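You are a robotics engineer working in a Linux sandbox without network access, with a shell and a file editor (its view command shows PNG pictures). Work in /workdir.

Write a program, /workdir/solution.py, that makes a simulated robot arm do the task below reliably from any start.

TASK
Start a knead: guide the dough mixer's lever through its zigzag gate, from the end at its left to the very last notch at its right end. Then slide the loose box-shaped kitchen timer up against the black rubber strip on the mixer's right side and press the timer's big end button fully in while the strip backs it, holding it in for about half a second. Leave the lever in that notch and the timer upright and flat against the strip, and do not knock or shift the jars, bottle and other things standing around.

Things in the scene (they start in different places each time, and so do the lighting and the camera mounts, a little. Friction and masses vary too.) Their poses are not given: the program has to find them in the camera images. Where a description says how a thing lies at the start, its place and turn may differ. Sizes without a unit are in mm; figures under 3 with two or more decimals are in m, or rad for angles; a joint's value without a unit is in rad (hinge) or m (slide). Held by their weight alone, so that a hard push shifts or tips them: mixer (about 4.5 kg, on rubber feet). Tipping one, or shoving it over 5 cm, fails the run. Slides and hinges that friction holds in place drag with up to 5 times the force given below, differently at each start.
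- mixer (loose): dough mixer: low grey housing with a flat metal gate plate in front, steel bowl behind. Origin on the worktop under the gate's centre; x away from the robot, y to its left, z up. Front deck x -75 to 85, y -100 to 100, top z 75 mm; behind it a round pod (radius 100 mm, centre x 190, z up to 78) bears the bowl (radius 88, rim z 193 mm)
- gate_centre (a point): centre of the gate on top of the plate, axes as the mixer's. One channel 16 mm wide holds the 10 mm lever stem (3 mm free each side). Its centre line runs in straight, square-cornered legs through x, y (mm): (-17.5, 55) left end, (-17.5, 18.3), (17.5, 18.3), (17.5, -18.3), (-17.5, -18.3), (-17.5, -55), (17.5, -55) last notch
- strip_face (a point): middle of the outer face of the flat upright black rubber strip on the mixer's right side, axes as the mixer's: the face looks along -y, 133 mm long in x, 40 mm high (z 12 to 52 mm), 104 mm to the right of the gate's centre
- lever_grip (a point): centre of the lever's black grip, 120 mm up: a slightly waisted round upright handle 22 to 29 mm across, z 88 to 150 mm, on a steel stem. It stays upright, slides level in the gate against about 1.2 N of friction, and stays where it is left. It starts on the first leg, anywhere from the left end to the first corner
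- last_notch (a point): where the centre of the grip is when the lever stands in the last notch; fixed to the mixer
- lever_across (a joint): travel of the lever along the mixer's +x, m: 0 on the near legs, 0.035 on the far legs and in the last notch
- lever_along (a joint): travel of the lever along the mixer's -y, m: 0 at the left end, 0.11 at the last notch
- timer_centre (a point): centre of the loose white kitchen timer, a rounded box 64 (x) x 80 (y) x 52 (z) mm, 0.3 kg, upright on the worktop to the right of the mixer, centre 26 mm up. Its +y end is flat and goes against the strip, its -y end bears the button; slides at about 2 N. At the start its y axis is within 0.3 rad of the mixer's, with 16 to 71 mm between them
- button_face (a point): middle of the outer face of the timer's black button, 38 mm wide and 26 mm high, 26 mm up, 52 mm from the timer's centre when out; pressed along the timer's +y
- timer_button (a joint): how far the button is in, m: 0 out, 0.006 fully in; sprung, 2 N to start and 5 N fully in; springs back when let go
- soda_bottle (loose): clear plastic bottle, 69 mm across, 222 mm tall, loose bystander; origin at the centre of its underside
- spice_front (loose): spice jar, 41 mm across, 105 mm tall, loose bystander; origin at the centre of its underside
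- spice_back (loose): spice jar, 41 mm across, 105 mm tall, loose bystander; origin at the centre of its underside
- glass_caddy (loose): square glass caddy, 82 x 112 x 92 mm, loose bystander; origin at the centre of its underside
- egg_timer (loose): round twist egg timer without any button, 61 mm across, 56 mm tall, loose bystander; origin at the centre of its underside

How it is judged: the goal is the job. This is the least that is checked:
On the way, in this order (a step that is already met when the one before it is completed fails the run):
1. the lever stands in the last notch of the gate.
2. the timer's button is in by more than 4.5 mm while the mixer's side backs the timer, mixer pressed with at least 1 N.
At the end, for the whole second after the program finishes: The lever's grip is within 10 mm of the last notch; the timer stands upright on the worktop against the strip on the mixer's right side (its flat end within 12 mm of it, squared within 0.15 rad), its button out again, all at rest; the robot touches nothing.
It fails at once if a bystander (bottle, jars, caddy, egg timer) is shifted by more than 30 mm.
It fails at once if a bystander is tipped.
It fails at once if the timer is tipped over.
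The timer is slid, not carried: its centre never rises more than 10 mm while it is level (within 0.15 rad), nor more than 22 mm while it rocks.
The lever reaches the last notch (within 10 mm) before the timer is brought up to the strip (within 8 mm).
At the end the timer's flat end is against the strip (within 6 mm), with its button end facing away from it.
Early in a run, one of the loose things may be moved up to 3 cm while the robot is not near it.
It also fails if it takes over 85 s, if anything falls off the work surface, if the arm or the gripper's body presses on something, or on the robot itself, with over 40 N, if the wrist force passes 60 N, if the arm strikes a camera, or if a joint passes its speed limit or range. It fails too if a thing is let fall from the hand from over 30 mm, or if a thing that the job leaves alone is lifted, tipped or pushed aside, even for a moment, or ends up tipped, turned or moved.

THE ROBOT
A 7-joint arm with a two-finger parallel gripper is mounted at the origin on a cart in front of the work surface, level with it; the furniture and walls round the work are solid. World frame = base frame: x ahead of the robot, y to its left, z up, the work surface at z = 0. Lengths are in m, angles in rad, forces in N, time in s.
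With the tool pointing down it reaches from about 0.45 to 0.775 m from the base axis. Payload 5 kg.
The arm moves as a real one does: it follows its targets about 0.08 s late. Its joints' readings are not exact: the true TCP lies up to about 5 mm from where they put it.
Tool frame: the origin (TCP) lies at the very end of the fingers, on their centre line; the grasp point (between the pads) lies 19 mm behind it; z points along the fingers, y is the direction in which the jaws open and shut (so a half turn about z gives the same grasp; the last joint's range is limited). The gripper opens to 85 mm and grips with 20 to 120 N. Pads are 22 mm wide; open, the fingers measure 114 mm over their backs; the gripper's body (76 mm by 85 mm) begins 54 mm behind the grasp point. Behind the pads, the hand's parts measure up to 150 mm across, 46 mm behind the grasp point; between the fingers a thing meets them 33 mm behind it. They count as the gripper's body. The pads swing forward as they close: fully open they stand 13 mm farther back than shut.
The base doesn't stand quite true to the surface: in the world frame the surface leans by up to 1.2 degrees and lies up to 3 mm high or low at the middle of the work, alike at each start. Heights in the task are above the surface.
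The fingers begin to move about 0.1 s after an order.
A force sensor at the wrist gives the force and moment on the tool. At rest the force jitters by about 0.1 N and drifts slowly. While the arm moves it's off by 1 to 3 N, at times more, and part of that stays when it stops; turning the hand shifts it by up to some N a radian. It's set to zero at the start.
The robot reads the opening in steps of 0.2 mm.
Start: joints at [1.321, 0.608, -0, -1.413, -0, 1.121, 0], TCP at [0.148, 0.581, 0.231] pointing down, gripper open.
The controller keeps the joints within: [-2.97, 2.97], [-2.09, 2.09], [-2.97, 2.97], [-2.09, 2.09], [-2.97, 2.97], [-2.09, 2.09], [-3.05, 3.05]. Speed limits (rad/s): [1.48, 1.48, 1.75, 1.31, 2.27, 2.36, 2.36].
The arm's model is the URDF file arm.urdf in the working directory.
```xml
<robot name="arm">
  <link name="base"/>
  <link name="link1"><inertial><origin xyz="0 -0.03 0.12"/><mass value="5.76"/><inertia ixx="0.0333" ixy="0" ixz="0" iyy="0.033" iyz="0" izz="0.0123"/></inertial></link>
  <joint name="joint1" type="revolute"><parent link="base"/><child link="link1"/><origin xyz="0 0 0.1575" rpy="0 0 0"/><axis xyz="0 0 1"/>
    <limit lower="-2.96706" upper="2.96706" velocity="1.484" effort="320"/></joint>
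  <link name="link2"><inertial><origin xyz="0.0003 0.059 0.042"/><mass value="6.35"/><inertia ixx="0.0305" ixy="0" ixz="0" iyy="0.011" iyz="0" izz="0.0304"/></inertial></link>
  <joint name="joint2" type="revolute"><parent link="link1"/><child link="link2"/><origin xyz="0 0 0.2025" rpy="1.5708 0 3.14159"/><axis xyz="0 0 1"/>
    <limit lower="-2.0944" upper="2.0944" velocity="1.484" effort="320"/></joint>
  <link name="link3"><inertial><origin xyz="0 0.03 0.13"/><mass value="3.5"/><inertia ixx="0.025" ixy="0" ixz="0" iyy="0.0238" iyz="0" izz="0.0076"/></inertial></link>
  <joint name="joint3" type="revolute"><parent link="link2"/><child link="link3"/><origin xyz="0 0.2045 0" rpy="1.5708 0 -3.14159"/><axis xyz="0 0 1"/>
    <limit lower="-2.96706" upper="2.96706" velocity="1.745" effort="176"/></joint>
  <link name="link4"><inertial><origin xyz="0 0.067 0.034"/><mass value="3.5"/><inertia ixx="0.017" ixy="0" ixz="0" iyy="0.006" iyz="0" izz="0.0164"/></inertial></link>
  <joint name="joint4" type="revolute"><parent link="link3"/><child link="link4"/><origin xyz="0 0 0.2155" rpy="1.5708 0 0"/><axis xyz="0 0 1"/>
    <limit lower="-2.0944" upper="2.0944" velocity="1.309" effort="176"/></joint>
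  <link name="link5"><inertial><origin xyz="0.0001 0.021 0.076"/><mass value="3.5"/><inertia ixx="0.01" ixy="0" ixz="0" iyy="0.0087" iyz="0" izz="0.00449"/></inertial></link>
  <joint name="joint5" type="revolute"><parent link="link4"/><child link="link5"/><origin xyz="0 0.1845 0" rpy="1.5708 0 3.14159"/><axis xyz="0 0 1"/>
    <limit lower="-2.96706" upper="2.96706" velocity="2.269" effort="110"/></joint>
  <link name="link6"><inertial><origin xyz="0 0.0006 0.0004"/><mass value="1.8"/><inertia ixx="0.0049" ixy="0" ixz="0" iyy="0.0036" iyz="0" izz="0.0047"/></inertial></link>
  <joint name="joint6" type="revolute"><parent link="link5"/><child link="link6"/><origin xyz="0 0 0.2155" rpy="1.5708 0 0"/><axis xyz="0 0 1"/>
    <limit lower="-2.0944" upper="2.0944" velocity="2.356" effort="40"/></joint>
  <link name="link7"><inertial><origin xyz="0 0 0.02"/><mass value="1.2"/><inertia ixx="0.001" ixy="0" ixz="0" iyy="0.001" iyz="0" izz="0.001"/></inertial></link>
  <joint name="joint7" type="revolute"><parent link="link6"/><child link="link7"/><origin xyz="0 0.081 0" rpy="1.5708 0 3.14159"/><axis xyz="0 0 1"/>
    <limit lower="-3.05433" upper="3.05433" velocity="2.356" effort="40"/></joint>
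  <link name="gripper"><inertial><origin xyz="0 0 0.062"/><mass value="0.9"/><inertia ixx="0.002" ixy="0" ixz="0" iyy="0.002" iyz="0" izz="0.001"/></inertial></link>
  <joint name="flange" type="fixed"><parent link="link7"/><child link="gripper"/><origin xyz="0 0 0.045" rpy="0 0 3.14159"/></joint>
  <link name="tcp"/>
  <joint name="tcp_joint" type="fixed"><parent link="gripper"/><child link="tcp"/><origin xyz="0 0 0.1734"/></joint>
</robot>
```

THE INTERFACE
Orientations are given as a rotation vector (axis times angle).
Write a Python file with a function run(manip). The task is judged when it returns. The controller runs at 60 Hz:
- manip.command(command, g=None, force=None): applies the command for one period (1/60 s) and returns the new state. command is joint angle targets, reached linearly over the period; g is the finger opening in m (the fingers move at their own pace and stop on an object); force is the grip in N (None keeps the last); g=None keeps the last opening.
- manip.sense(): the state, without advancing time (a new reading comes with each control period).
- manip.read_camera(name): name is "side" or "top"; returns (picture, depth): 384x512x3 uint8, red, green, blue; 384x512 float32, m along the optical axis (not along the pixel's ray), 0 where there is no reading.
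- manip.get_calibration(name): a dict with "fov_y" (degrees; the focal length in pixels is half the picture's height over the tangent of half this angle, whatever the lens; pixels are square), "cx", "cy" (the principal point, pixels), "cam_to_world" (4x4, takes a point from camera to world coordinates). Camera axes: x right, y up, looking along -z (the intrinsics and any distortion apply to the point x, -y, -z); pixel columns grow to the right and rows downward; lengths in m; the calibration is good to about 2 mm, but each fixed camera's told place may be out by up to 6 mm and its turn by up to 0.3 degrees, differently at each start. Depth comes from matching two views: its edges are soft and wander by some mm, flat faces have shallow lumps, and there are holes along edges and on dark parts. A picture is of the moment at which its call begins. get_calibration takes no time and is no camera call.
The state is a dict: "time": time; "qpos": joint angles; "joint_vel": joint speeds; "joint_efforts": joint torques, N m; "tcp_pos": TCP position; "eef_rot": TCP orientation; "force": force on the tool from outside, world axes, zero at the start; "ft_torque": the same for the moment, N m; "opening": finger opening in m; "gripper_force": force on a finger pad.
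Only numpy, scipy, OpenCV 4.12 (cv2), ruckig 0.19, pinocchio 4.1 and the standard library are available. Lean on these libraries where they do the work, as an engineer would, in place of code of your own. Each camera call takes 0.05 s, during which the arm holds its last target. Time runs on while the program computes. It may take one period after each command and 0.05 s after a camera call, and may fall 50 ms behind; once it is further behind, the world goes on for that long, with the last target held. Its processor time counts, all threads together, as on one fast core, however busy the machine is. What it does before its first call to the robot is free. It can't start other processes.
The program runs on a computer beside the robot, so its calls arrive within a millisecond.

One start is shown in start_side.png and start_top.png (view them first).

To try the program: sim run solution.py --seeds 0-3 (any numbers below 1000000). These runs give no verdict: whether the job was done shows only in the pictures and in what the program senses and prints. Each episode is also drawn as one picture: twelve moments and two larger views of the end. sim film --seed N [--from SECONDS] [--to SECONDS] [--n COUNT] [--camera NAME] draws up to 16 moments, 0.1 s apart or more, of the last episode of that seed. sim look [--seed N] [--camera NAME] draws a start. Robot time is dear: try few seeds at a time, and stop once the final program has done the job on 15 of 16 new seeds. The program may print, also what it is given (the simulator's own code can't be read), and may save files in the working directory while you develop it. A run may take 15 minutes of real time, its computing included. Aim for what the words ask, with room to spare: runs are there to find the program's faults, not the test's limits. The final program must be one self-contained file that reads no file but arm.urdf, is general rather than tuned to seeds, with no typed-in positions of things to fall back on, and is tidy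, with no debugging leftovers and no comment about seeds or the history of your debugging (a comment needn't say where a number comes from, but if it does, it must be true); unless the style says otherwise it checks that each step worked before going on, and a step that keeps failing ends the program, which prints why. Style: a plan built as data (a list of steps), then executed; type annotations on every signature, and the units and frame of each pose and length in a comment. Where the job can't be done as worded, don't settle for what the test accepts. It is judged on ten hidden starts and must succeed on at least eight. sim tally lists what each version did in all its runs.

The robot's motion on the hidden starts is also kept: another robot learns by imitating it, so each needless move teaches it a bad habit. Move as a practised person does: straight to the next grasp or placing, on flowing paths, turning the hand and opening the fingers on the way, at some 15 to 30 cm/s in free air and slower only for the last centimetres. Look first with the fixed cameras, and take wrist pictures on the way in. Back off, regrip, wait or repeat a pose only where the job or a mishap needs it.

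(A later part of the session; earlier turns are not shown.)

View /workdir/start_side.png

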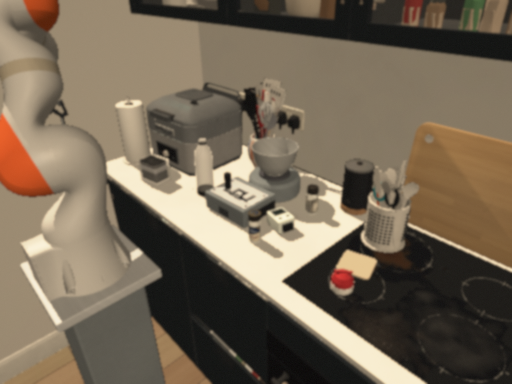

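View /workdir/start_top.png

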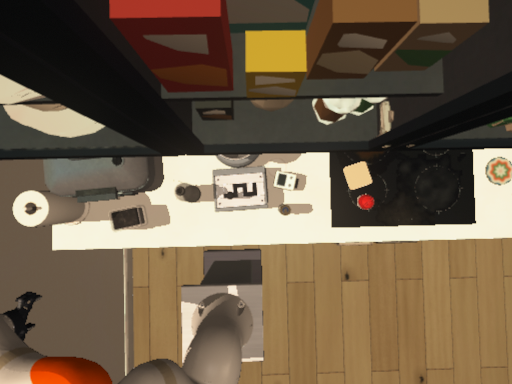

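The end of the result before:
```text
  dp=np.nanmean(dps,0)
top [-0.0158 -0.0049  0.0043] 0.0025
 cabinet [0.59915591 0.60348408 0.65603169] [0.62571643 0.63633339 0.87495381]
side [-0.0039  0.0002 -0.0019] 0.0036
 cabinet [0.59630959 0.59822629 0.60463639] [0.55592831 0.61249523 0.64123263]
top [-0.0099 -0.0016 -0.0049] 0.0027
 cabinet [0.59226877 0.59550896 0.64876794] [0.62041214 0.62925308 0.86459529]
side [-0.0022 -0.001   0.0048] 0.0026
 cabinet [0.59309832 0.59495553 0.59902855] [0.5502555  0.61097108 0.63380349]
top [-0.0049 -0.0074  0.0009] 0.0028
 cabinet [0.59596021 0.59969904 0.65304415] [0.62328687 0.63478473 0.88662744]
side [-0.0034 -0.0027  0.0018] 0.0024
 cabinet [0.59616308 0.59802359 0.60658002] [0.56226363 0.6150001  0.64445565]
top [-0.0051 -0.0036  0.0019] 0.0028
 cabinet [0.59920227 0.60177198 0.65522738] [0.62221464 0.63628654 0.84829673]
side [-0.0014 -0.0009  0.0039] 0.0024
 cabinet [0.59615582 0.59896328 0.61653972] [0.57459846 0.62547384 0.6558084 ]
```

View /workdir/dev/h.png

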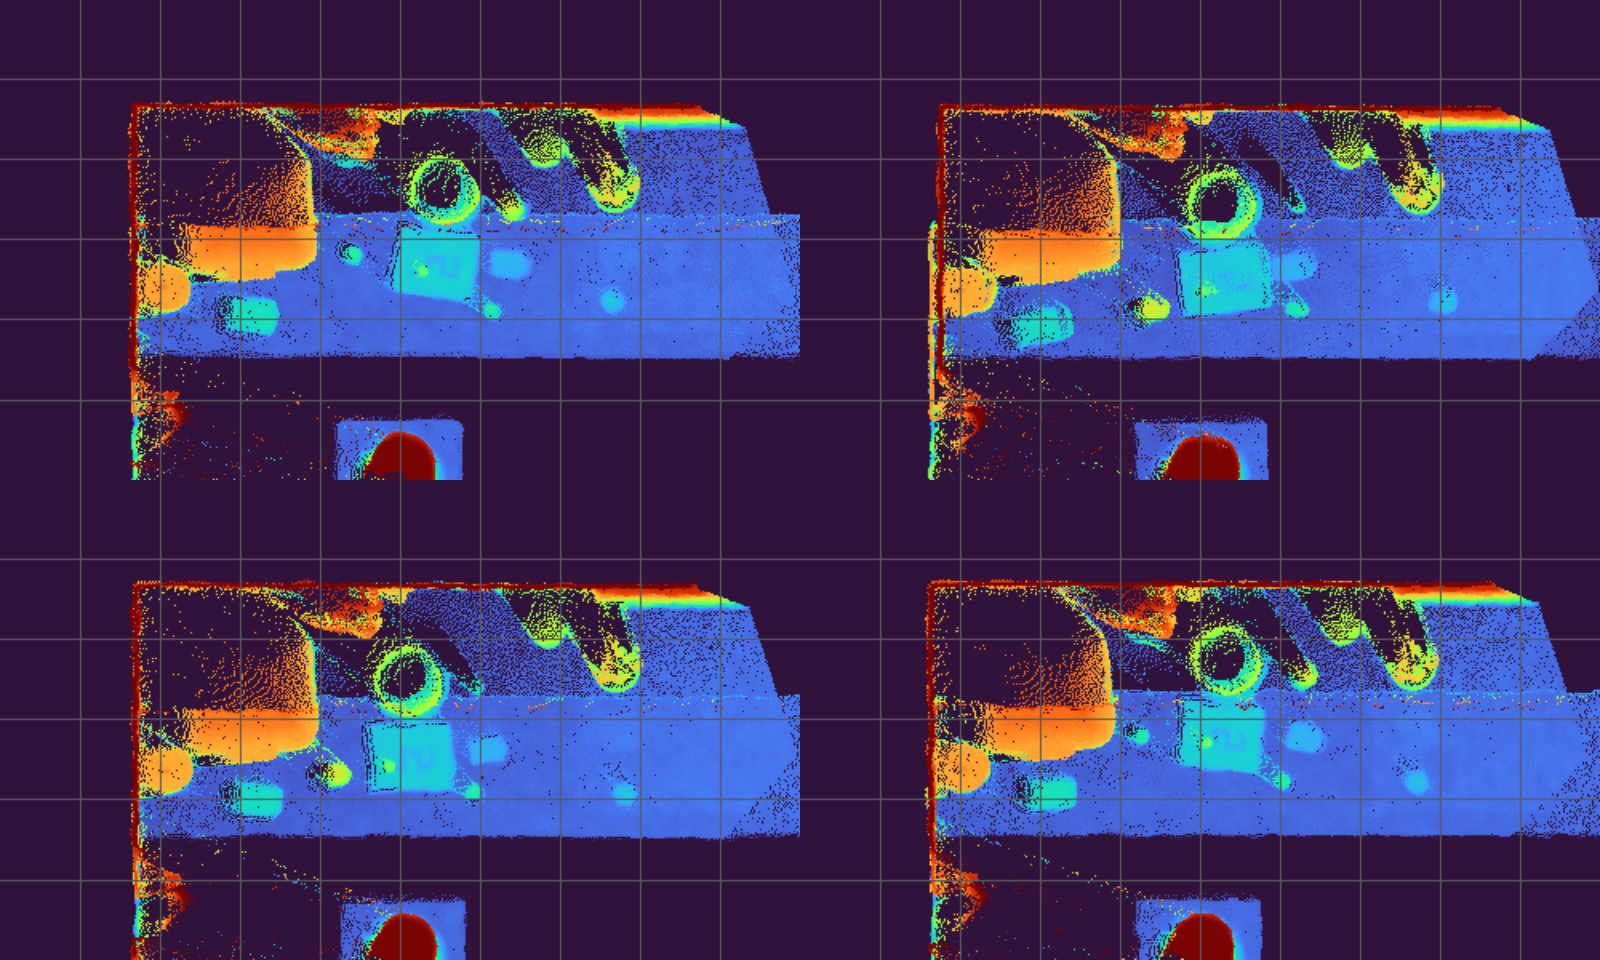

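```bash
cd /workdir; cat > dev/grab2.py <<'E'
import numpy as np, pickle, time, os, cv2
def run(manip):
    d={}
    s=d['state']=manip.sense(); q=s['qpos']
    for n in ('side','top'):
        d[n+'_cal']=manip.get_calibration(n)
        d[n]=[manip.read_camera(n) for i in range(3)]
    prev=d['top'][0][0];prevs=d['side'][0][0]
    while manip.sense()['time']<8:
        for i in range(15): manip.command(q)
        t=manip.sense()['time']
        im=manip.read_camera('top')[0];ims=manip.read_camera('side')[0]
        for nm,a,b in(('top',im,prev),('side',ims,prevs)):
            m=np.abs(a.astype(int)-b).max(-1)>30
            if m.sum()>8: print('change',nm,round(t,2),m.sum(),np.argwhere(m).mean(0))
        prev=im;prevs=ims
    d['late']={n:manip.read_camera(n) for n in('side','top')}
    nm='h_%d_%d'%(time.time(),os.getpid());print(nm)
    pickle.dump(d,open('/workdir/dev/%s.pkl'%nm,'wb'))
E
sim run dev/grab2.py --seeds 4-13
```

```text
seed 4: ran (9.4 s)
  peaks (forces smoothed over 0.04 s; joint_speed as a share of its limit): {'wrist_N': 0.03, 'joint_speed': 0.0}
  printed:
    change top 0.55 10 [162.3 318.3]
    change side 0.55 247 [195.66801619 320.07692308]
    change top 0.9 10 [164.8 314. ]
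    change side 0.9 11 [197.81818182 320.45454545]
    h_1799217420_1032
seed 5: ran (9.4 s)
  peaks (forces smoothed over 0.04 s; joint_speed as a share of its limit): {'wrist_N': 0.04, 'joint_speed': 0.0}
  printed:
    h_1799217411_1035
seed 6: ran (9.4 s)
  peaks (forces smoothed over 0.04 s; joint_speed as a share of its limit): {'wrist_N': 0.03, 'joint_speed': 0.0}
  printed:
    h_1799217416_1034
seed 7: ran (9.4 s)
  peaks (forces smoothed over 0.04 s; joint_speed as a share of its limit): {'wrist_N': 0.03, 'joint_speed': 0.0}
  printed:
    h_1799217448_1041
seed 8: ran (9.4 s)
  peaks (forces smoothed over 0.04 s; joint_speed as a share of its limit): {'wrist_N': 0.03, 'joint_speed': 0.0}
  printed:
    change top 0.55 9 [170.44444444 256.44444444]
    h_1799217616_1068
seed 9: ran (9.4 s)
  peaks (forces smoothed over 0.04 s; joint_speed as a share of its limit): {'wrist_N': 0.03, 'joint_speed': 0.0}
  printed:
    change top 0.55 32 [167.03125 287.53125]
    change side 0.55 125 [181.84  302.936]
    change top 1.25 9 [162. 296.]
    h_1799217638_1071
seed 10: ran (9.4 s)
  peaks (forces smoothed over 0.04 s; joint_speed as a share of its limit): {'wrist_N': 0.04, 'joint_speed': 0.0}
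  printed:
    h_1799217590_1074
seed 11: ran (9.4 s)
  peaks (forces smoothed over 0.04 s; joint_speed as a share of its limit): {'wrist_N': 0.03, 'joint_speed': 0.0}
  printed:
    h_1799217619_1092
seed 12: ran (9.4 s)
  peaks (forces smoothed over 0.04 s; joint_speed as a share of its limit): {'wrist_N': 0.04, 'joint_speed': 0.0}
  printed:
    change side 0.55 23 [187.04347826 286.13043478]
    change top 0.9 40 [166.225 280.45 ]
    change top 1.25 13 [166.92307692 277.84615385]
    h_1799217722_1101
seed 13: ran (9.4 s)
  peaks (forces smoothed over 0.04 s; joint_speed as a share of its limit): {'wrist_N': 0.03, 'joint_speed': 0.0}
  printed:
    change top 0.55 14 [155.35714286 297.21428571]
    change side 0.55 79 [191.30379747 309.06329114]
    change top 0.9 26 [156.88461538 300.80769231]
    change top 1.25 11 [156.09090909 292.09090909]
    h_1799217760_1110
seed 4 drawn, picture: /workdir/pics/film_14_4.png
seed 5 drawn, picture: /workdir/pics/film_14_5.png
seed 6 drawn, picture: /workdir/pics/film_14_6.png
seed 7 drawn, picture: /workdir/pics/film_14_7.png
seed 8 drawn, picture: /workdir/pics/film_14_8.png
seed 9 drawn, picture: /workdir/pics/film_14_9.png
seed 10 drawn, picture: /workdir/pics/film_14_10.png
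seed 11 drawn, picture: /workdir/pics/film_14_11.png
seed 12 drawn, picture: /workdir/pics/film_14_12.png
seed 13 drawn, picture: /workdir/pics/film_14_13.png
10 run
```

```bash
cd /workdir; cat > dev/view3.py <<'E'
import pickle,glob,cv2,numpy as np
rows=[]
for f in sorted(glob.glob('dev/h_*.pkl')):
    d=pickle.load(open(f,'rb'))
    x0,y0,w,h=160,140,170,95
    a=d['top'][0][0];b=d['late']['top'][0]
    a2=d['side'][0][0];b2=d['late']['side'][0]
    r=[a[y0:y0+h,x0:x0+w],b[y0:y0+h,x0:x0+w],cv2.absdiff(a2,b2)[150:150+h,180:180+w]*3,b2[150:150+h,180:180+w]]
    rows.append(np.hstack(r)[...,::-1]);print(f)
cv2.imwrite('dev/top.png',cv2.resize(np.vstack(rows),None,fx=2,fy=2,interpolation=cv2.INTER_CUBIC))
E
python dev/view3.py
```

View /workdir/dev/top.png

View /workdir/pics/film_14_4.png

```text
dev/h_1799217411_1035.pkl
dev/h_1799217416_1034.pkl
dev/h_1799217420_1032.pkl
dev/h_1799217448_1041.pkl
dev/h_1799217590_1074.pkl
dev/h_1799217616_1068.pkl
dev/h_1799217619_1092.pkl
dev/h_1799217638_1071.pkl
dev/h_1799217722_1101.pkl
dev/h_1799217760_1110.pkl
```

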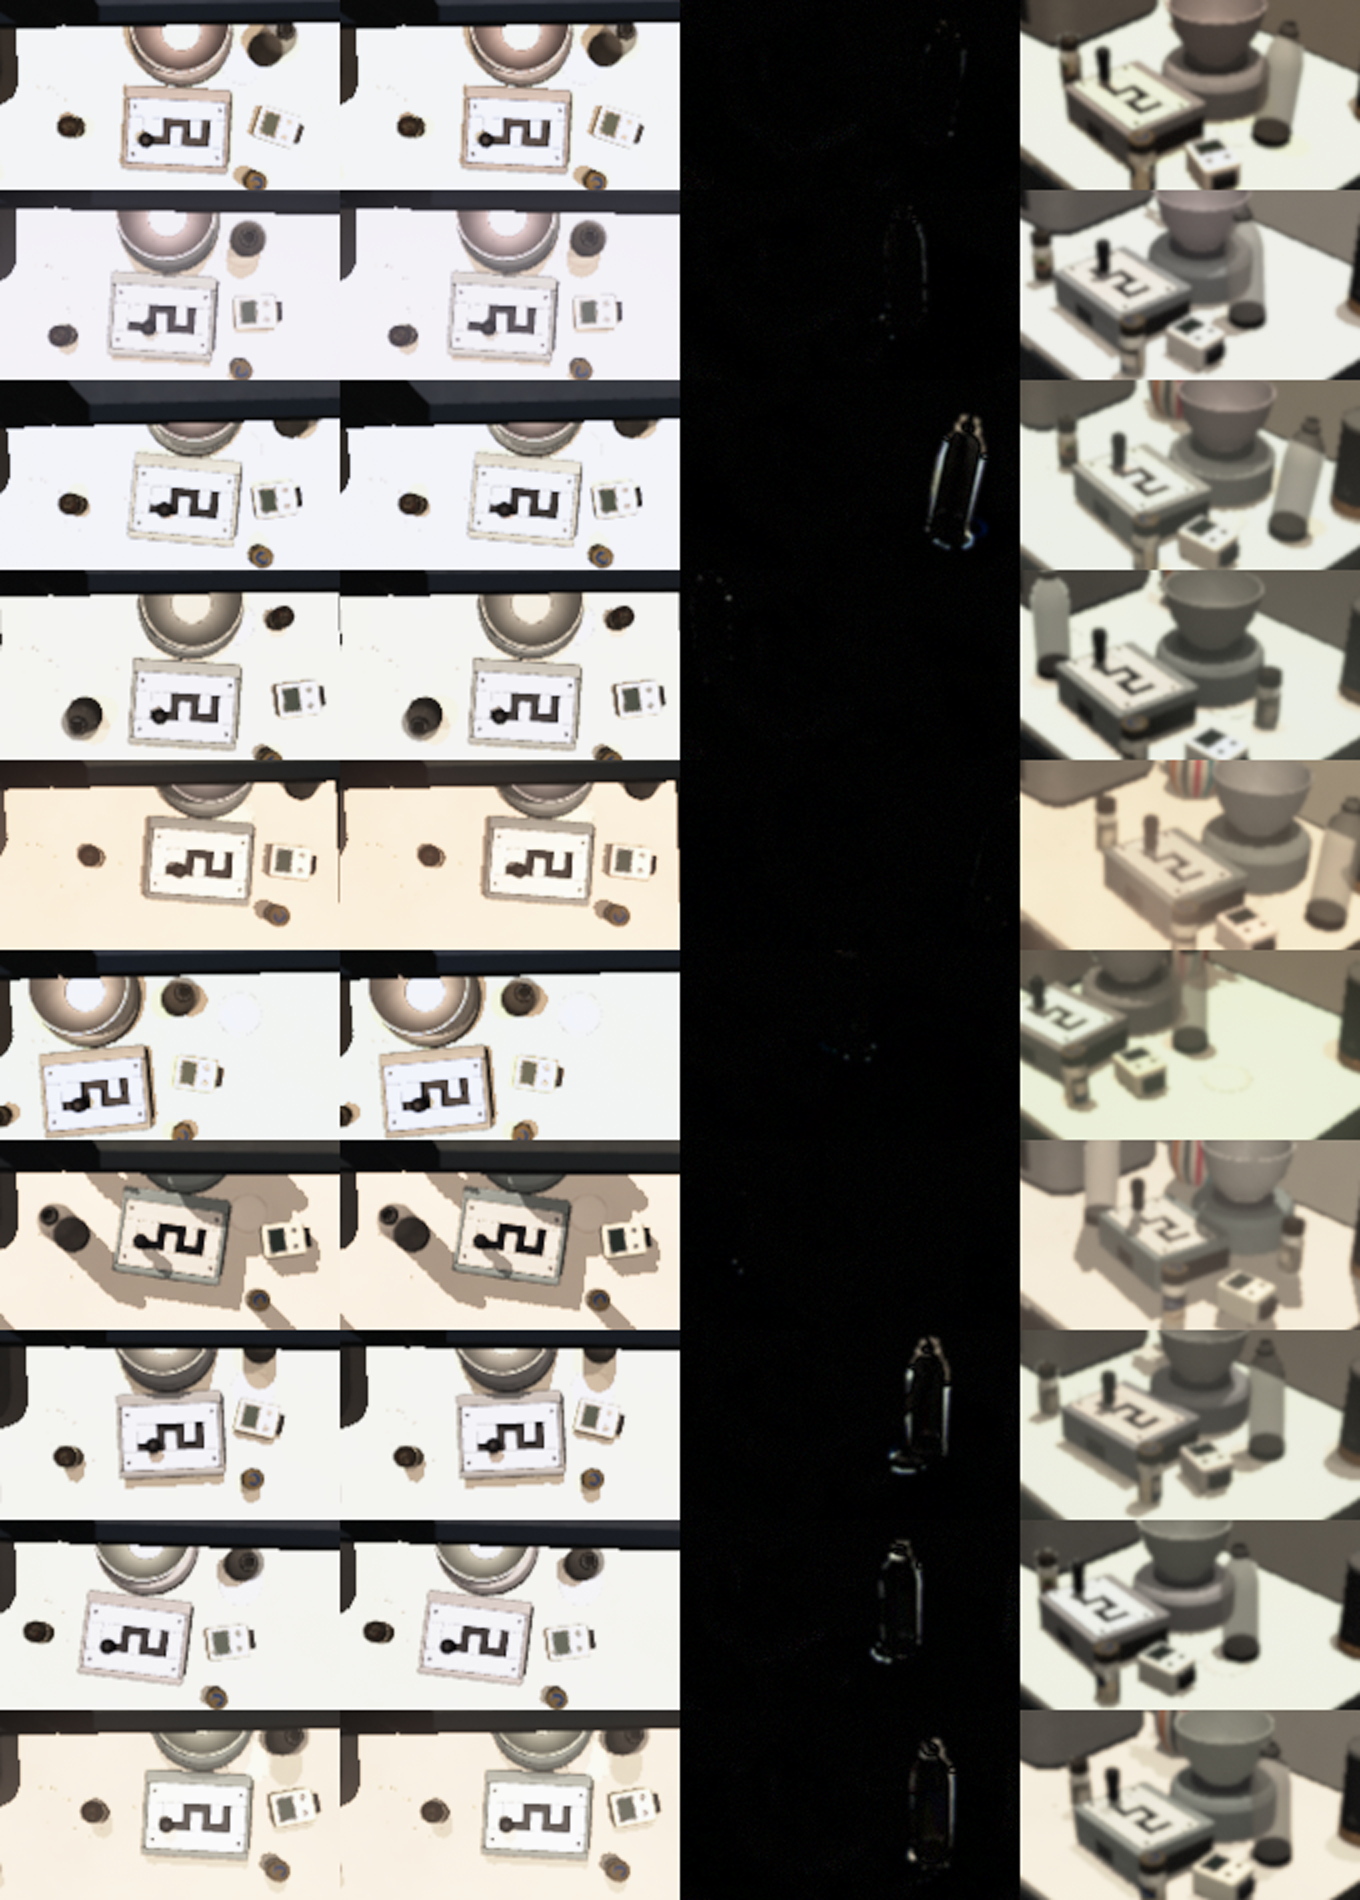

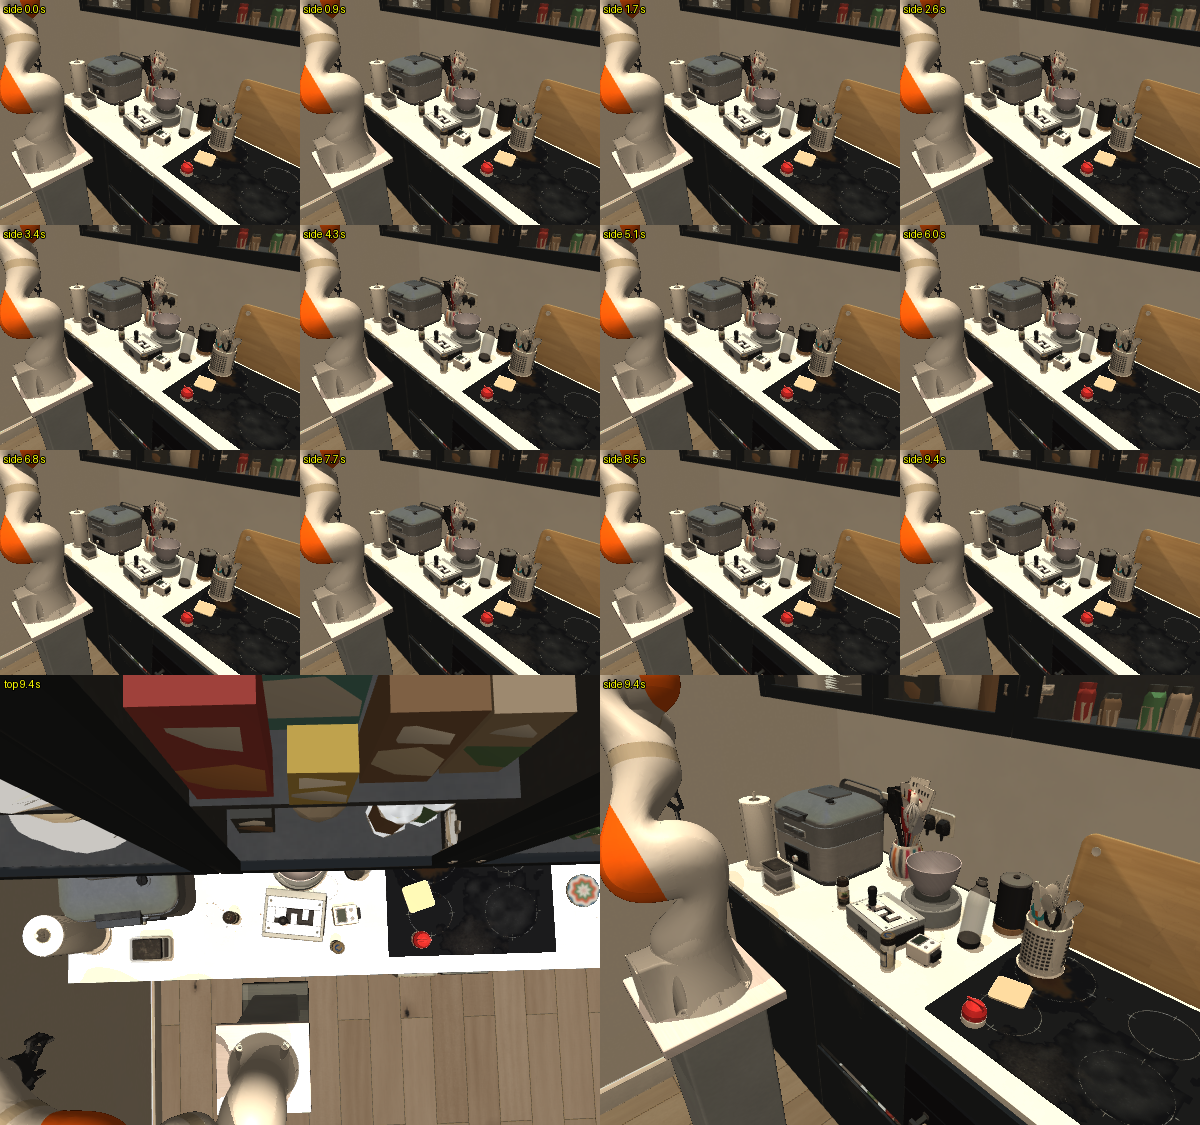

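```bash
cd /workdir; cat > dev/ortho.py <<'E'
import pickle,glob,cv2,numpy as np,warnings
warnings.simplefilter('ignore')
def cloud(d,n):
    dps=np.array([x[1] for x in d[n]]);dps[dps==0]=np.nan
    dp=np.nanmean(dps,0)
    cal=d[n+'_cal'];f_=192/np.tan(np.radians(cal['fov_y'])/2)
    v,u=np.mgrid[:384,:512]
    return np.stack([(u-cal['cx'])/f_*dp,-(v-cal['cy'])/f_*dp,-dp],-1)@cal['cam_to_world'][:3,:3].T+cal['cam_to_world'][:3,3]
def ortho(img,cal,c,yaw,z,hw,hh,res):
    f=192/np.tan(np.radians(cal['fov_y'])/2);T=cal['cam_to_world']
    X,Y=np.meshgrid(np.arange(hh,-hh,-res),np.arange(hw,-hw,-res),indexing='ij')
    P=np.stack([c[0]+np.cos(yaw)*X-np.sin(yaw)*Y,c[1]+np.sin(yaw)*X+np.cos(yaw)*Y,X*0+z],-1)
    C=(P-T[:3,3])@T[:3,:3]
    return cv2.remap(img,(cal['cx']+f*C[...,0]/-C[...,2]).astype('f4'),(cal['cy']-f*C[...,1]/-C[...,2]).astype('f4'),cv2.INTER_CUBIC)
if __name__=='__main__':
  G=[];Tm=[];S=[]
  for f in sorted(glob.glob('dev/*.pkl')):
    d=pickle.load(open(f,'rb'));P=cloud(d,'top')
    w=(P[...,0]>.3)&(P[...,0]<.65)&(abs(P[...,1])<.45)
    z0=np.nanmedian(P[w&(abs(P[...,2])<.02)][:,2]);h=P[...,2]-z0
    m=cv2.morphologyEx(cv2.morphologyEx((w&(h>.05)&(h<.16)).astype('u1'),cv2.MORPH_CLOSE,np.ones((3,3))),cv2.MORPH_OPEN,cv2.getStructuringElement(2,(21,21)))
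    n,l,st,_=cv2.connectedComponentsWithStats(m);k=1+st[1:,4].argmax()
    r=cv2.minAreaRect(P[(l==k)&(h>.05)&(h<.09)][:,:2].astype('f4'));yaw=(np.radians(r[2])+np.pi/4)%(np.pi/2)-np.pi/4
    c=np.array(r[0]);
    m=cv2.morphologyEx((w&(h>.03)&(h<.065)&(P[...,1]<c[1]-.1)).astype('u1'),cv2.MORPH_OPEN,np.ones((5,5)))
    n,l,st,_=cv2.connectedComponentsWithStats(m);k=1+st[1:,4].argmax()
    r2=cv2.minAreaRect(P[(l==k)][:,:2].astype('f4'));y2=(np.radians(r2[2])+np.pi/4)%(np.pi/2)-np.pi/4
    print(f,c.round(3),np.round(r[1],3),round(yaw,3),'timer',np.round(r2[0],3),np.round(r2[1],3),round(y2,3))
    G.append(ortho(d['top'][0][0],d['top_cal'],c,yaw,z0+.076,.11,.09,.001))
    S.append(ortho(d['side'][0][0],d['side_cal'],c,yaw,.076,.11,.09,.001))
    Tm.append(ortho(d['top'][0][0],d['top_cal'],r2[0],y2,z0+.052,.066,.054,.0006)[:180,:220])
  rows=[np.hstack(A[i:i+7]) for A in(G,S,Tm) for i in(0,7)]
  cv2.imwrite('dev/o.png',np.vstack(rows)[...,::-1])
E
python dev/ortho.py
```

View /workdir/dev/o.png

```text
dev/g0_909.pkl [ 0.546 -0.089] [0.203 0.166] -0.127 timer [ 0.538 -0.275] [0.089 0.065] -0.0
dev/g1_913.pkl [ 0.513 -0.049] [0.192 0.202] -0.031 timer [ 0.531 -0.225] [0.064 0.088] 0.2
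dev/g2_911.pkl [ 0.511 -0.028] [0.203 0.168] -0.009 timer [ 0.527 -0.221] [0.082 0.058] -0.013
dev/g3_910.pkl [ 0.558 -0.054] [0.199 0.164] -0.118 timer [ 0.556 -0.265] [0.09  0.065] -0.153
dev/h_1799217411_1035.pkl [ 0.48  -0.094] [0.202 0.17 ] -0.068 timer [ 0.478 -0.29 ] [0.086 0.063] -0.219
dev/h_1799217416_1034.pkl [ 0.519 -0.085] [0.206 0.255] -0.096 timer [ 0.482 -0.263] [0.062 0.09 ] 0.024
dev/h_1799217420_1032.pkl [ 0.516 -0.117] [0.203 0.168] -0.104 timer [ 0.508 -0.293] [0.061 0.085] 0.032
dev/h_1799217448_1041.pkl [ 0.455 -0.135] [0.199 0.165] -0.015 timer [ 0.461 -0.352] [0.065 0.093] 0.106
dev/h_1799217590_1074.pkl [ 0.531 -0.154] [0.194 0.18 ] -0.22 timer [ 0.514 -0.344] [0.095 0.064] -0.113
dev/h_1799217616_1068.pkl [0.462 0.05 ] [0.162 0.205] 0.049 timer [ 0.49  -0.144] [0.086 0.06 ] -0.139
dev/h_1799217619_1092.pkl [ 0.56  -0.084] [0.205 0.176] -0.121 timer [ 0.548 -0.301] [0.065 0.095] 0.136
dev/h_1799217638_1071.pkl [ 0.53  -0.066] [0.171 0.201] 0.011 timer [ 0.559 -0.234] [0.079 0.07 ] -0.022
dev/h_1799217722_1101.pkl [ 0.498 -0.021] [0.203 0.174] -0.173 timer [ 0.49  -0.204] [0.062 0.09 ] 0.025
dev/h_1799217760_1110.pkl [ 0.509 -0.124] [0.203 0.159] -0.059 timer [ 0.522 -0.311] [0.084 0.061] -0.02
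```

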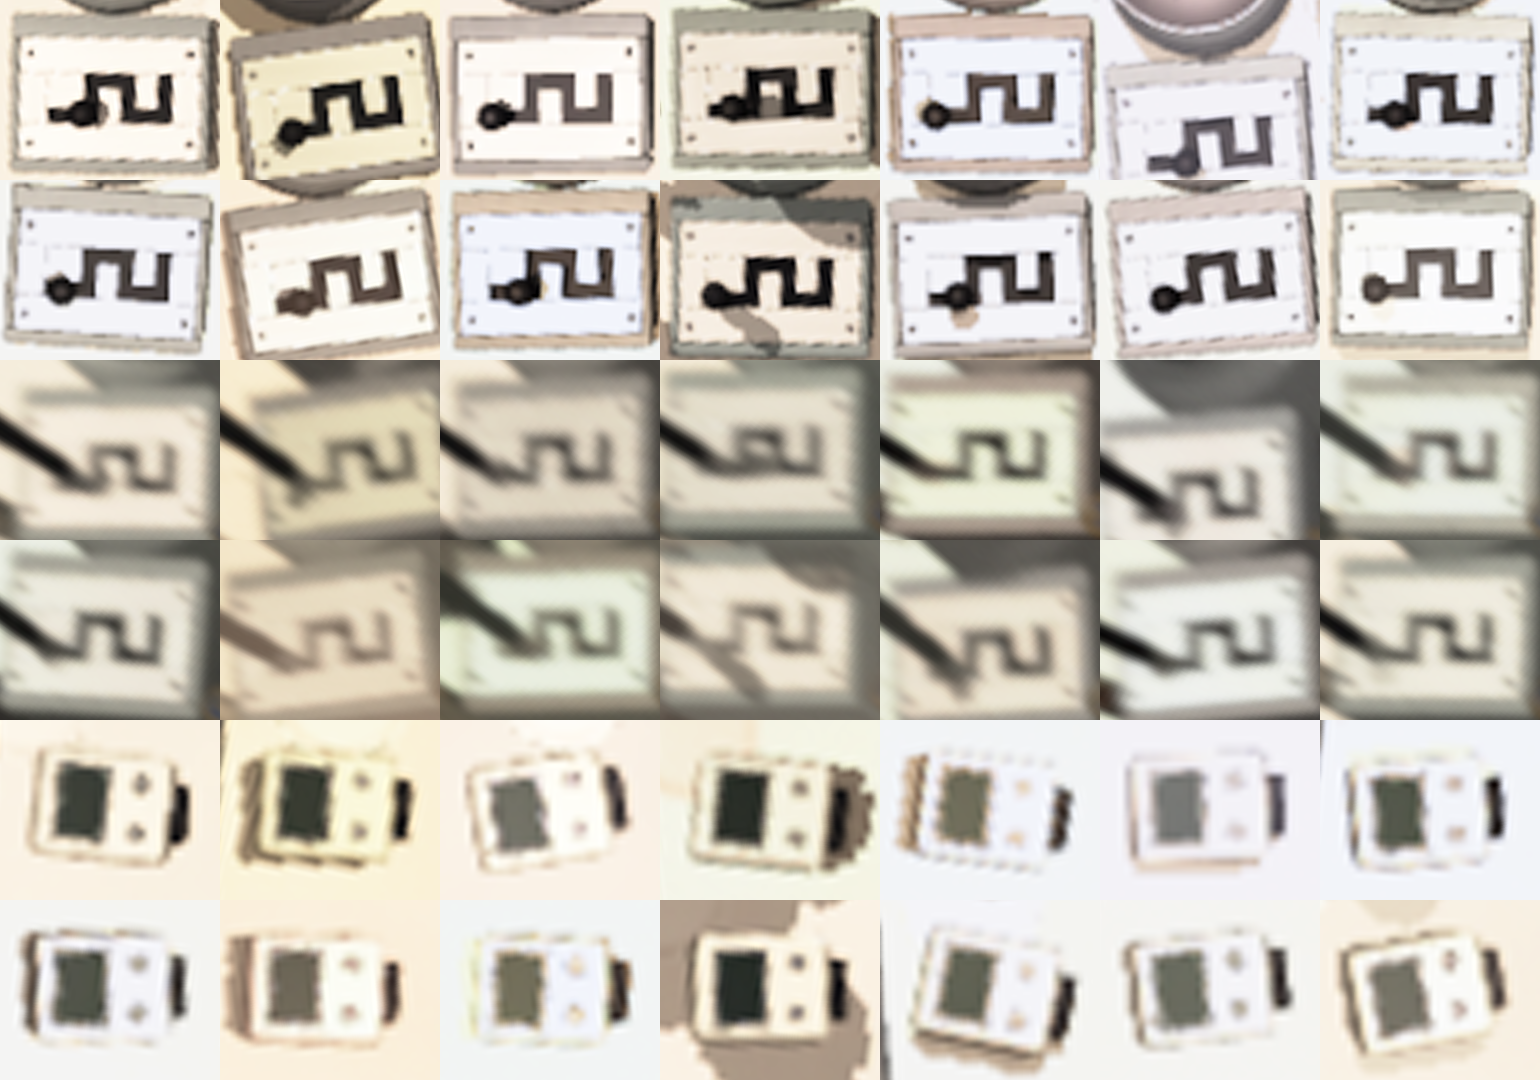

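```bash
cd /workdir; cat > dev/learn.py <<'E'
import pickle,glob,cv2,numpy as np,sys
sys.path.insert(0,'dev')
from ortho import *
from scipy.optimize import least_squares
from scipy.special import expit
def rays(cal):
    f=192/np.tan(np.radians(cal['fov_y'])/2);T=cal['cam_to_world'];v,u=np.mgrid[:384,:512]
    D=np.stack([(u-cal['cx'])/f,-(v-cal['cy'])/f,-np.ones(u.shape)],-1)@T[:3,:3].T
    s=D[...,:2]/D[...,2:];return T[:2,3]-s*T[2,3],s
def loc(xy,p):
    c,s=np.cos(p[2]),np.sin(p[2]);return (xy-p[:2])@np.array([[c,-s],[s,c]])
def box(q,x,y,hx,hy,b=.0011): return expit((hx-abs(q[:,0]-x))/b)*expit((hy-abs(q[:,1]-y))/b)
data=[]
for f in sorted(glob.glob('dev/*.pkl')):
    d=pickle.load(open(f,'rb'));P=cloud(d,'top')
    w=(P[...,0]>.3)&(P[...,0]<.65)&(abs(P[...,1])<.45)
    z0=np.nanmedian(P[w&(abs(P[...,2])<.02)][:,2]);h=P[...,2]-z0
    m=cv2.morphologyEx((w&(h>.035)&(h<.06)&(P[...,1]<-.09)).astype('u1'),cv2.MORPH_OPEN,np.ones((7,7)))
    n,l,st,_=cv2.connectedComponentsWithStats(m);k=1+st[1:,4].argmax()
    c=P[l==k][:,:2].mean(0)
    o,s=rays(d['top_cal']);I=d['top'][0][0].mean(-1)/255
    data.append([d,o,s,I,np.r_[c,0],z0,h])
g=np.array([.014,.022,.014,-.019,.014,.005,.004,.019])
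def res(p,g,o,s,I):
    q=loc(o+s*.052,p);qb=loc(o+s*.039,p)
    A=np.c_[np.ones(len(q)),box(q,0,g[0],g[1],g[2]),box(q,g[4],g[3],g[5],g[5])+box(q,-g[4],g[3],g[5],g[5]),box(qb,0,-.052+g[6],g[7],g[6])]
    return A@np.linalg.lstsq(A,I,rcond=None)[0]-I
def sel(D):
    d,o,s,I,p,z0,h=D;o=o+s*z0
    q=loc(o+s*.052,p);m=(abs(q[...,0])<.028)&(q[...,1]<.036)&(q[...,1]>-.058);return o[m],s[m],I[m]
for it in range(4):
    for D in data:
        a=sel(D)
        rs=[least_squares(res,D[4]+[0,dy,dt],args=(g,*a),x_scale=[.003,.003,.1],loss='soft_l1',f_scale=.05) for dt in((-.2,0,.2) if it==0 else (0,)) for dy in (0,)]
        D[4]=min(rs,key=lambda r:r.cost).x
    S=[sel(D) for D in data]
    g=least_squares(lambda g:np.concatenate([res(D[4],g,*a) for D,a in zip(data,S)]),g,x_scale=.003,loss='soft_l1',f_scale=.05).x;print(g.round(4))
T=[ortho(D[0]['top'][0][0],D[0]['top_cal'],D[4],D[4][2],D[5]+.052,.066,.054,.0006)[:180,:220] for D in data]
Hh=np.nanmean([ortho(D[6].astype('f4'),D[0]['top_cal'],D[4],D[4][2],D[5]+.052,.066,.054,.0002) for D in data],0)
M=np.mean([ortho(D[0]['top'][0][0],D[0]['top_cal'],D[4],D[4][2],D[5]+.052,.066,.054,.0002) for D in data],0)[:540,:660]
M=np.clip((M-128)*2,0,255).astype('u1');Hc=cv2.applyColorMap(np.clip(Hh[:540,:660]/.06*255,0,255).astype('u1'),cv2.COLORMAP_TURBO)[...,::-1].copy()
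for im in(M,Hc):cv2.rectangle(im,(330-200,270-160),(330+200,270+160),(255,0,0));cv2.line(im,(590,175),(590,365),(255,0,0))
cv2.imwrite('dev/o.png',np.vstack([np.hstack(T[:7]),np.hstack(T[7:]),np.hstack([M,Hc,np.zeros((540,220,3),'u1')])])[...,::-1])
E
python dev/learn.py
```

View /workdir/dev/o.png

```text
[ 0.0132  0.0218  0.0149 -0.0209  0.0149  0.0042  0.0049  0.0188]
[ 0.0133  0.0218  0.0149 -0.0209  0.0149  0.0042  0.0049  0.0188]
[ 0.0133  0.0218  0.0149 -0.0209  0.0149  0.0042  0.0049  0.0188]
[ 0.0134  0.0218  0.0149 -0.0208  0.0149  0.0042  0.005   0.0188]
```

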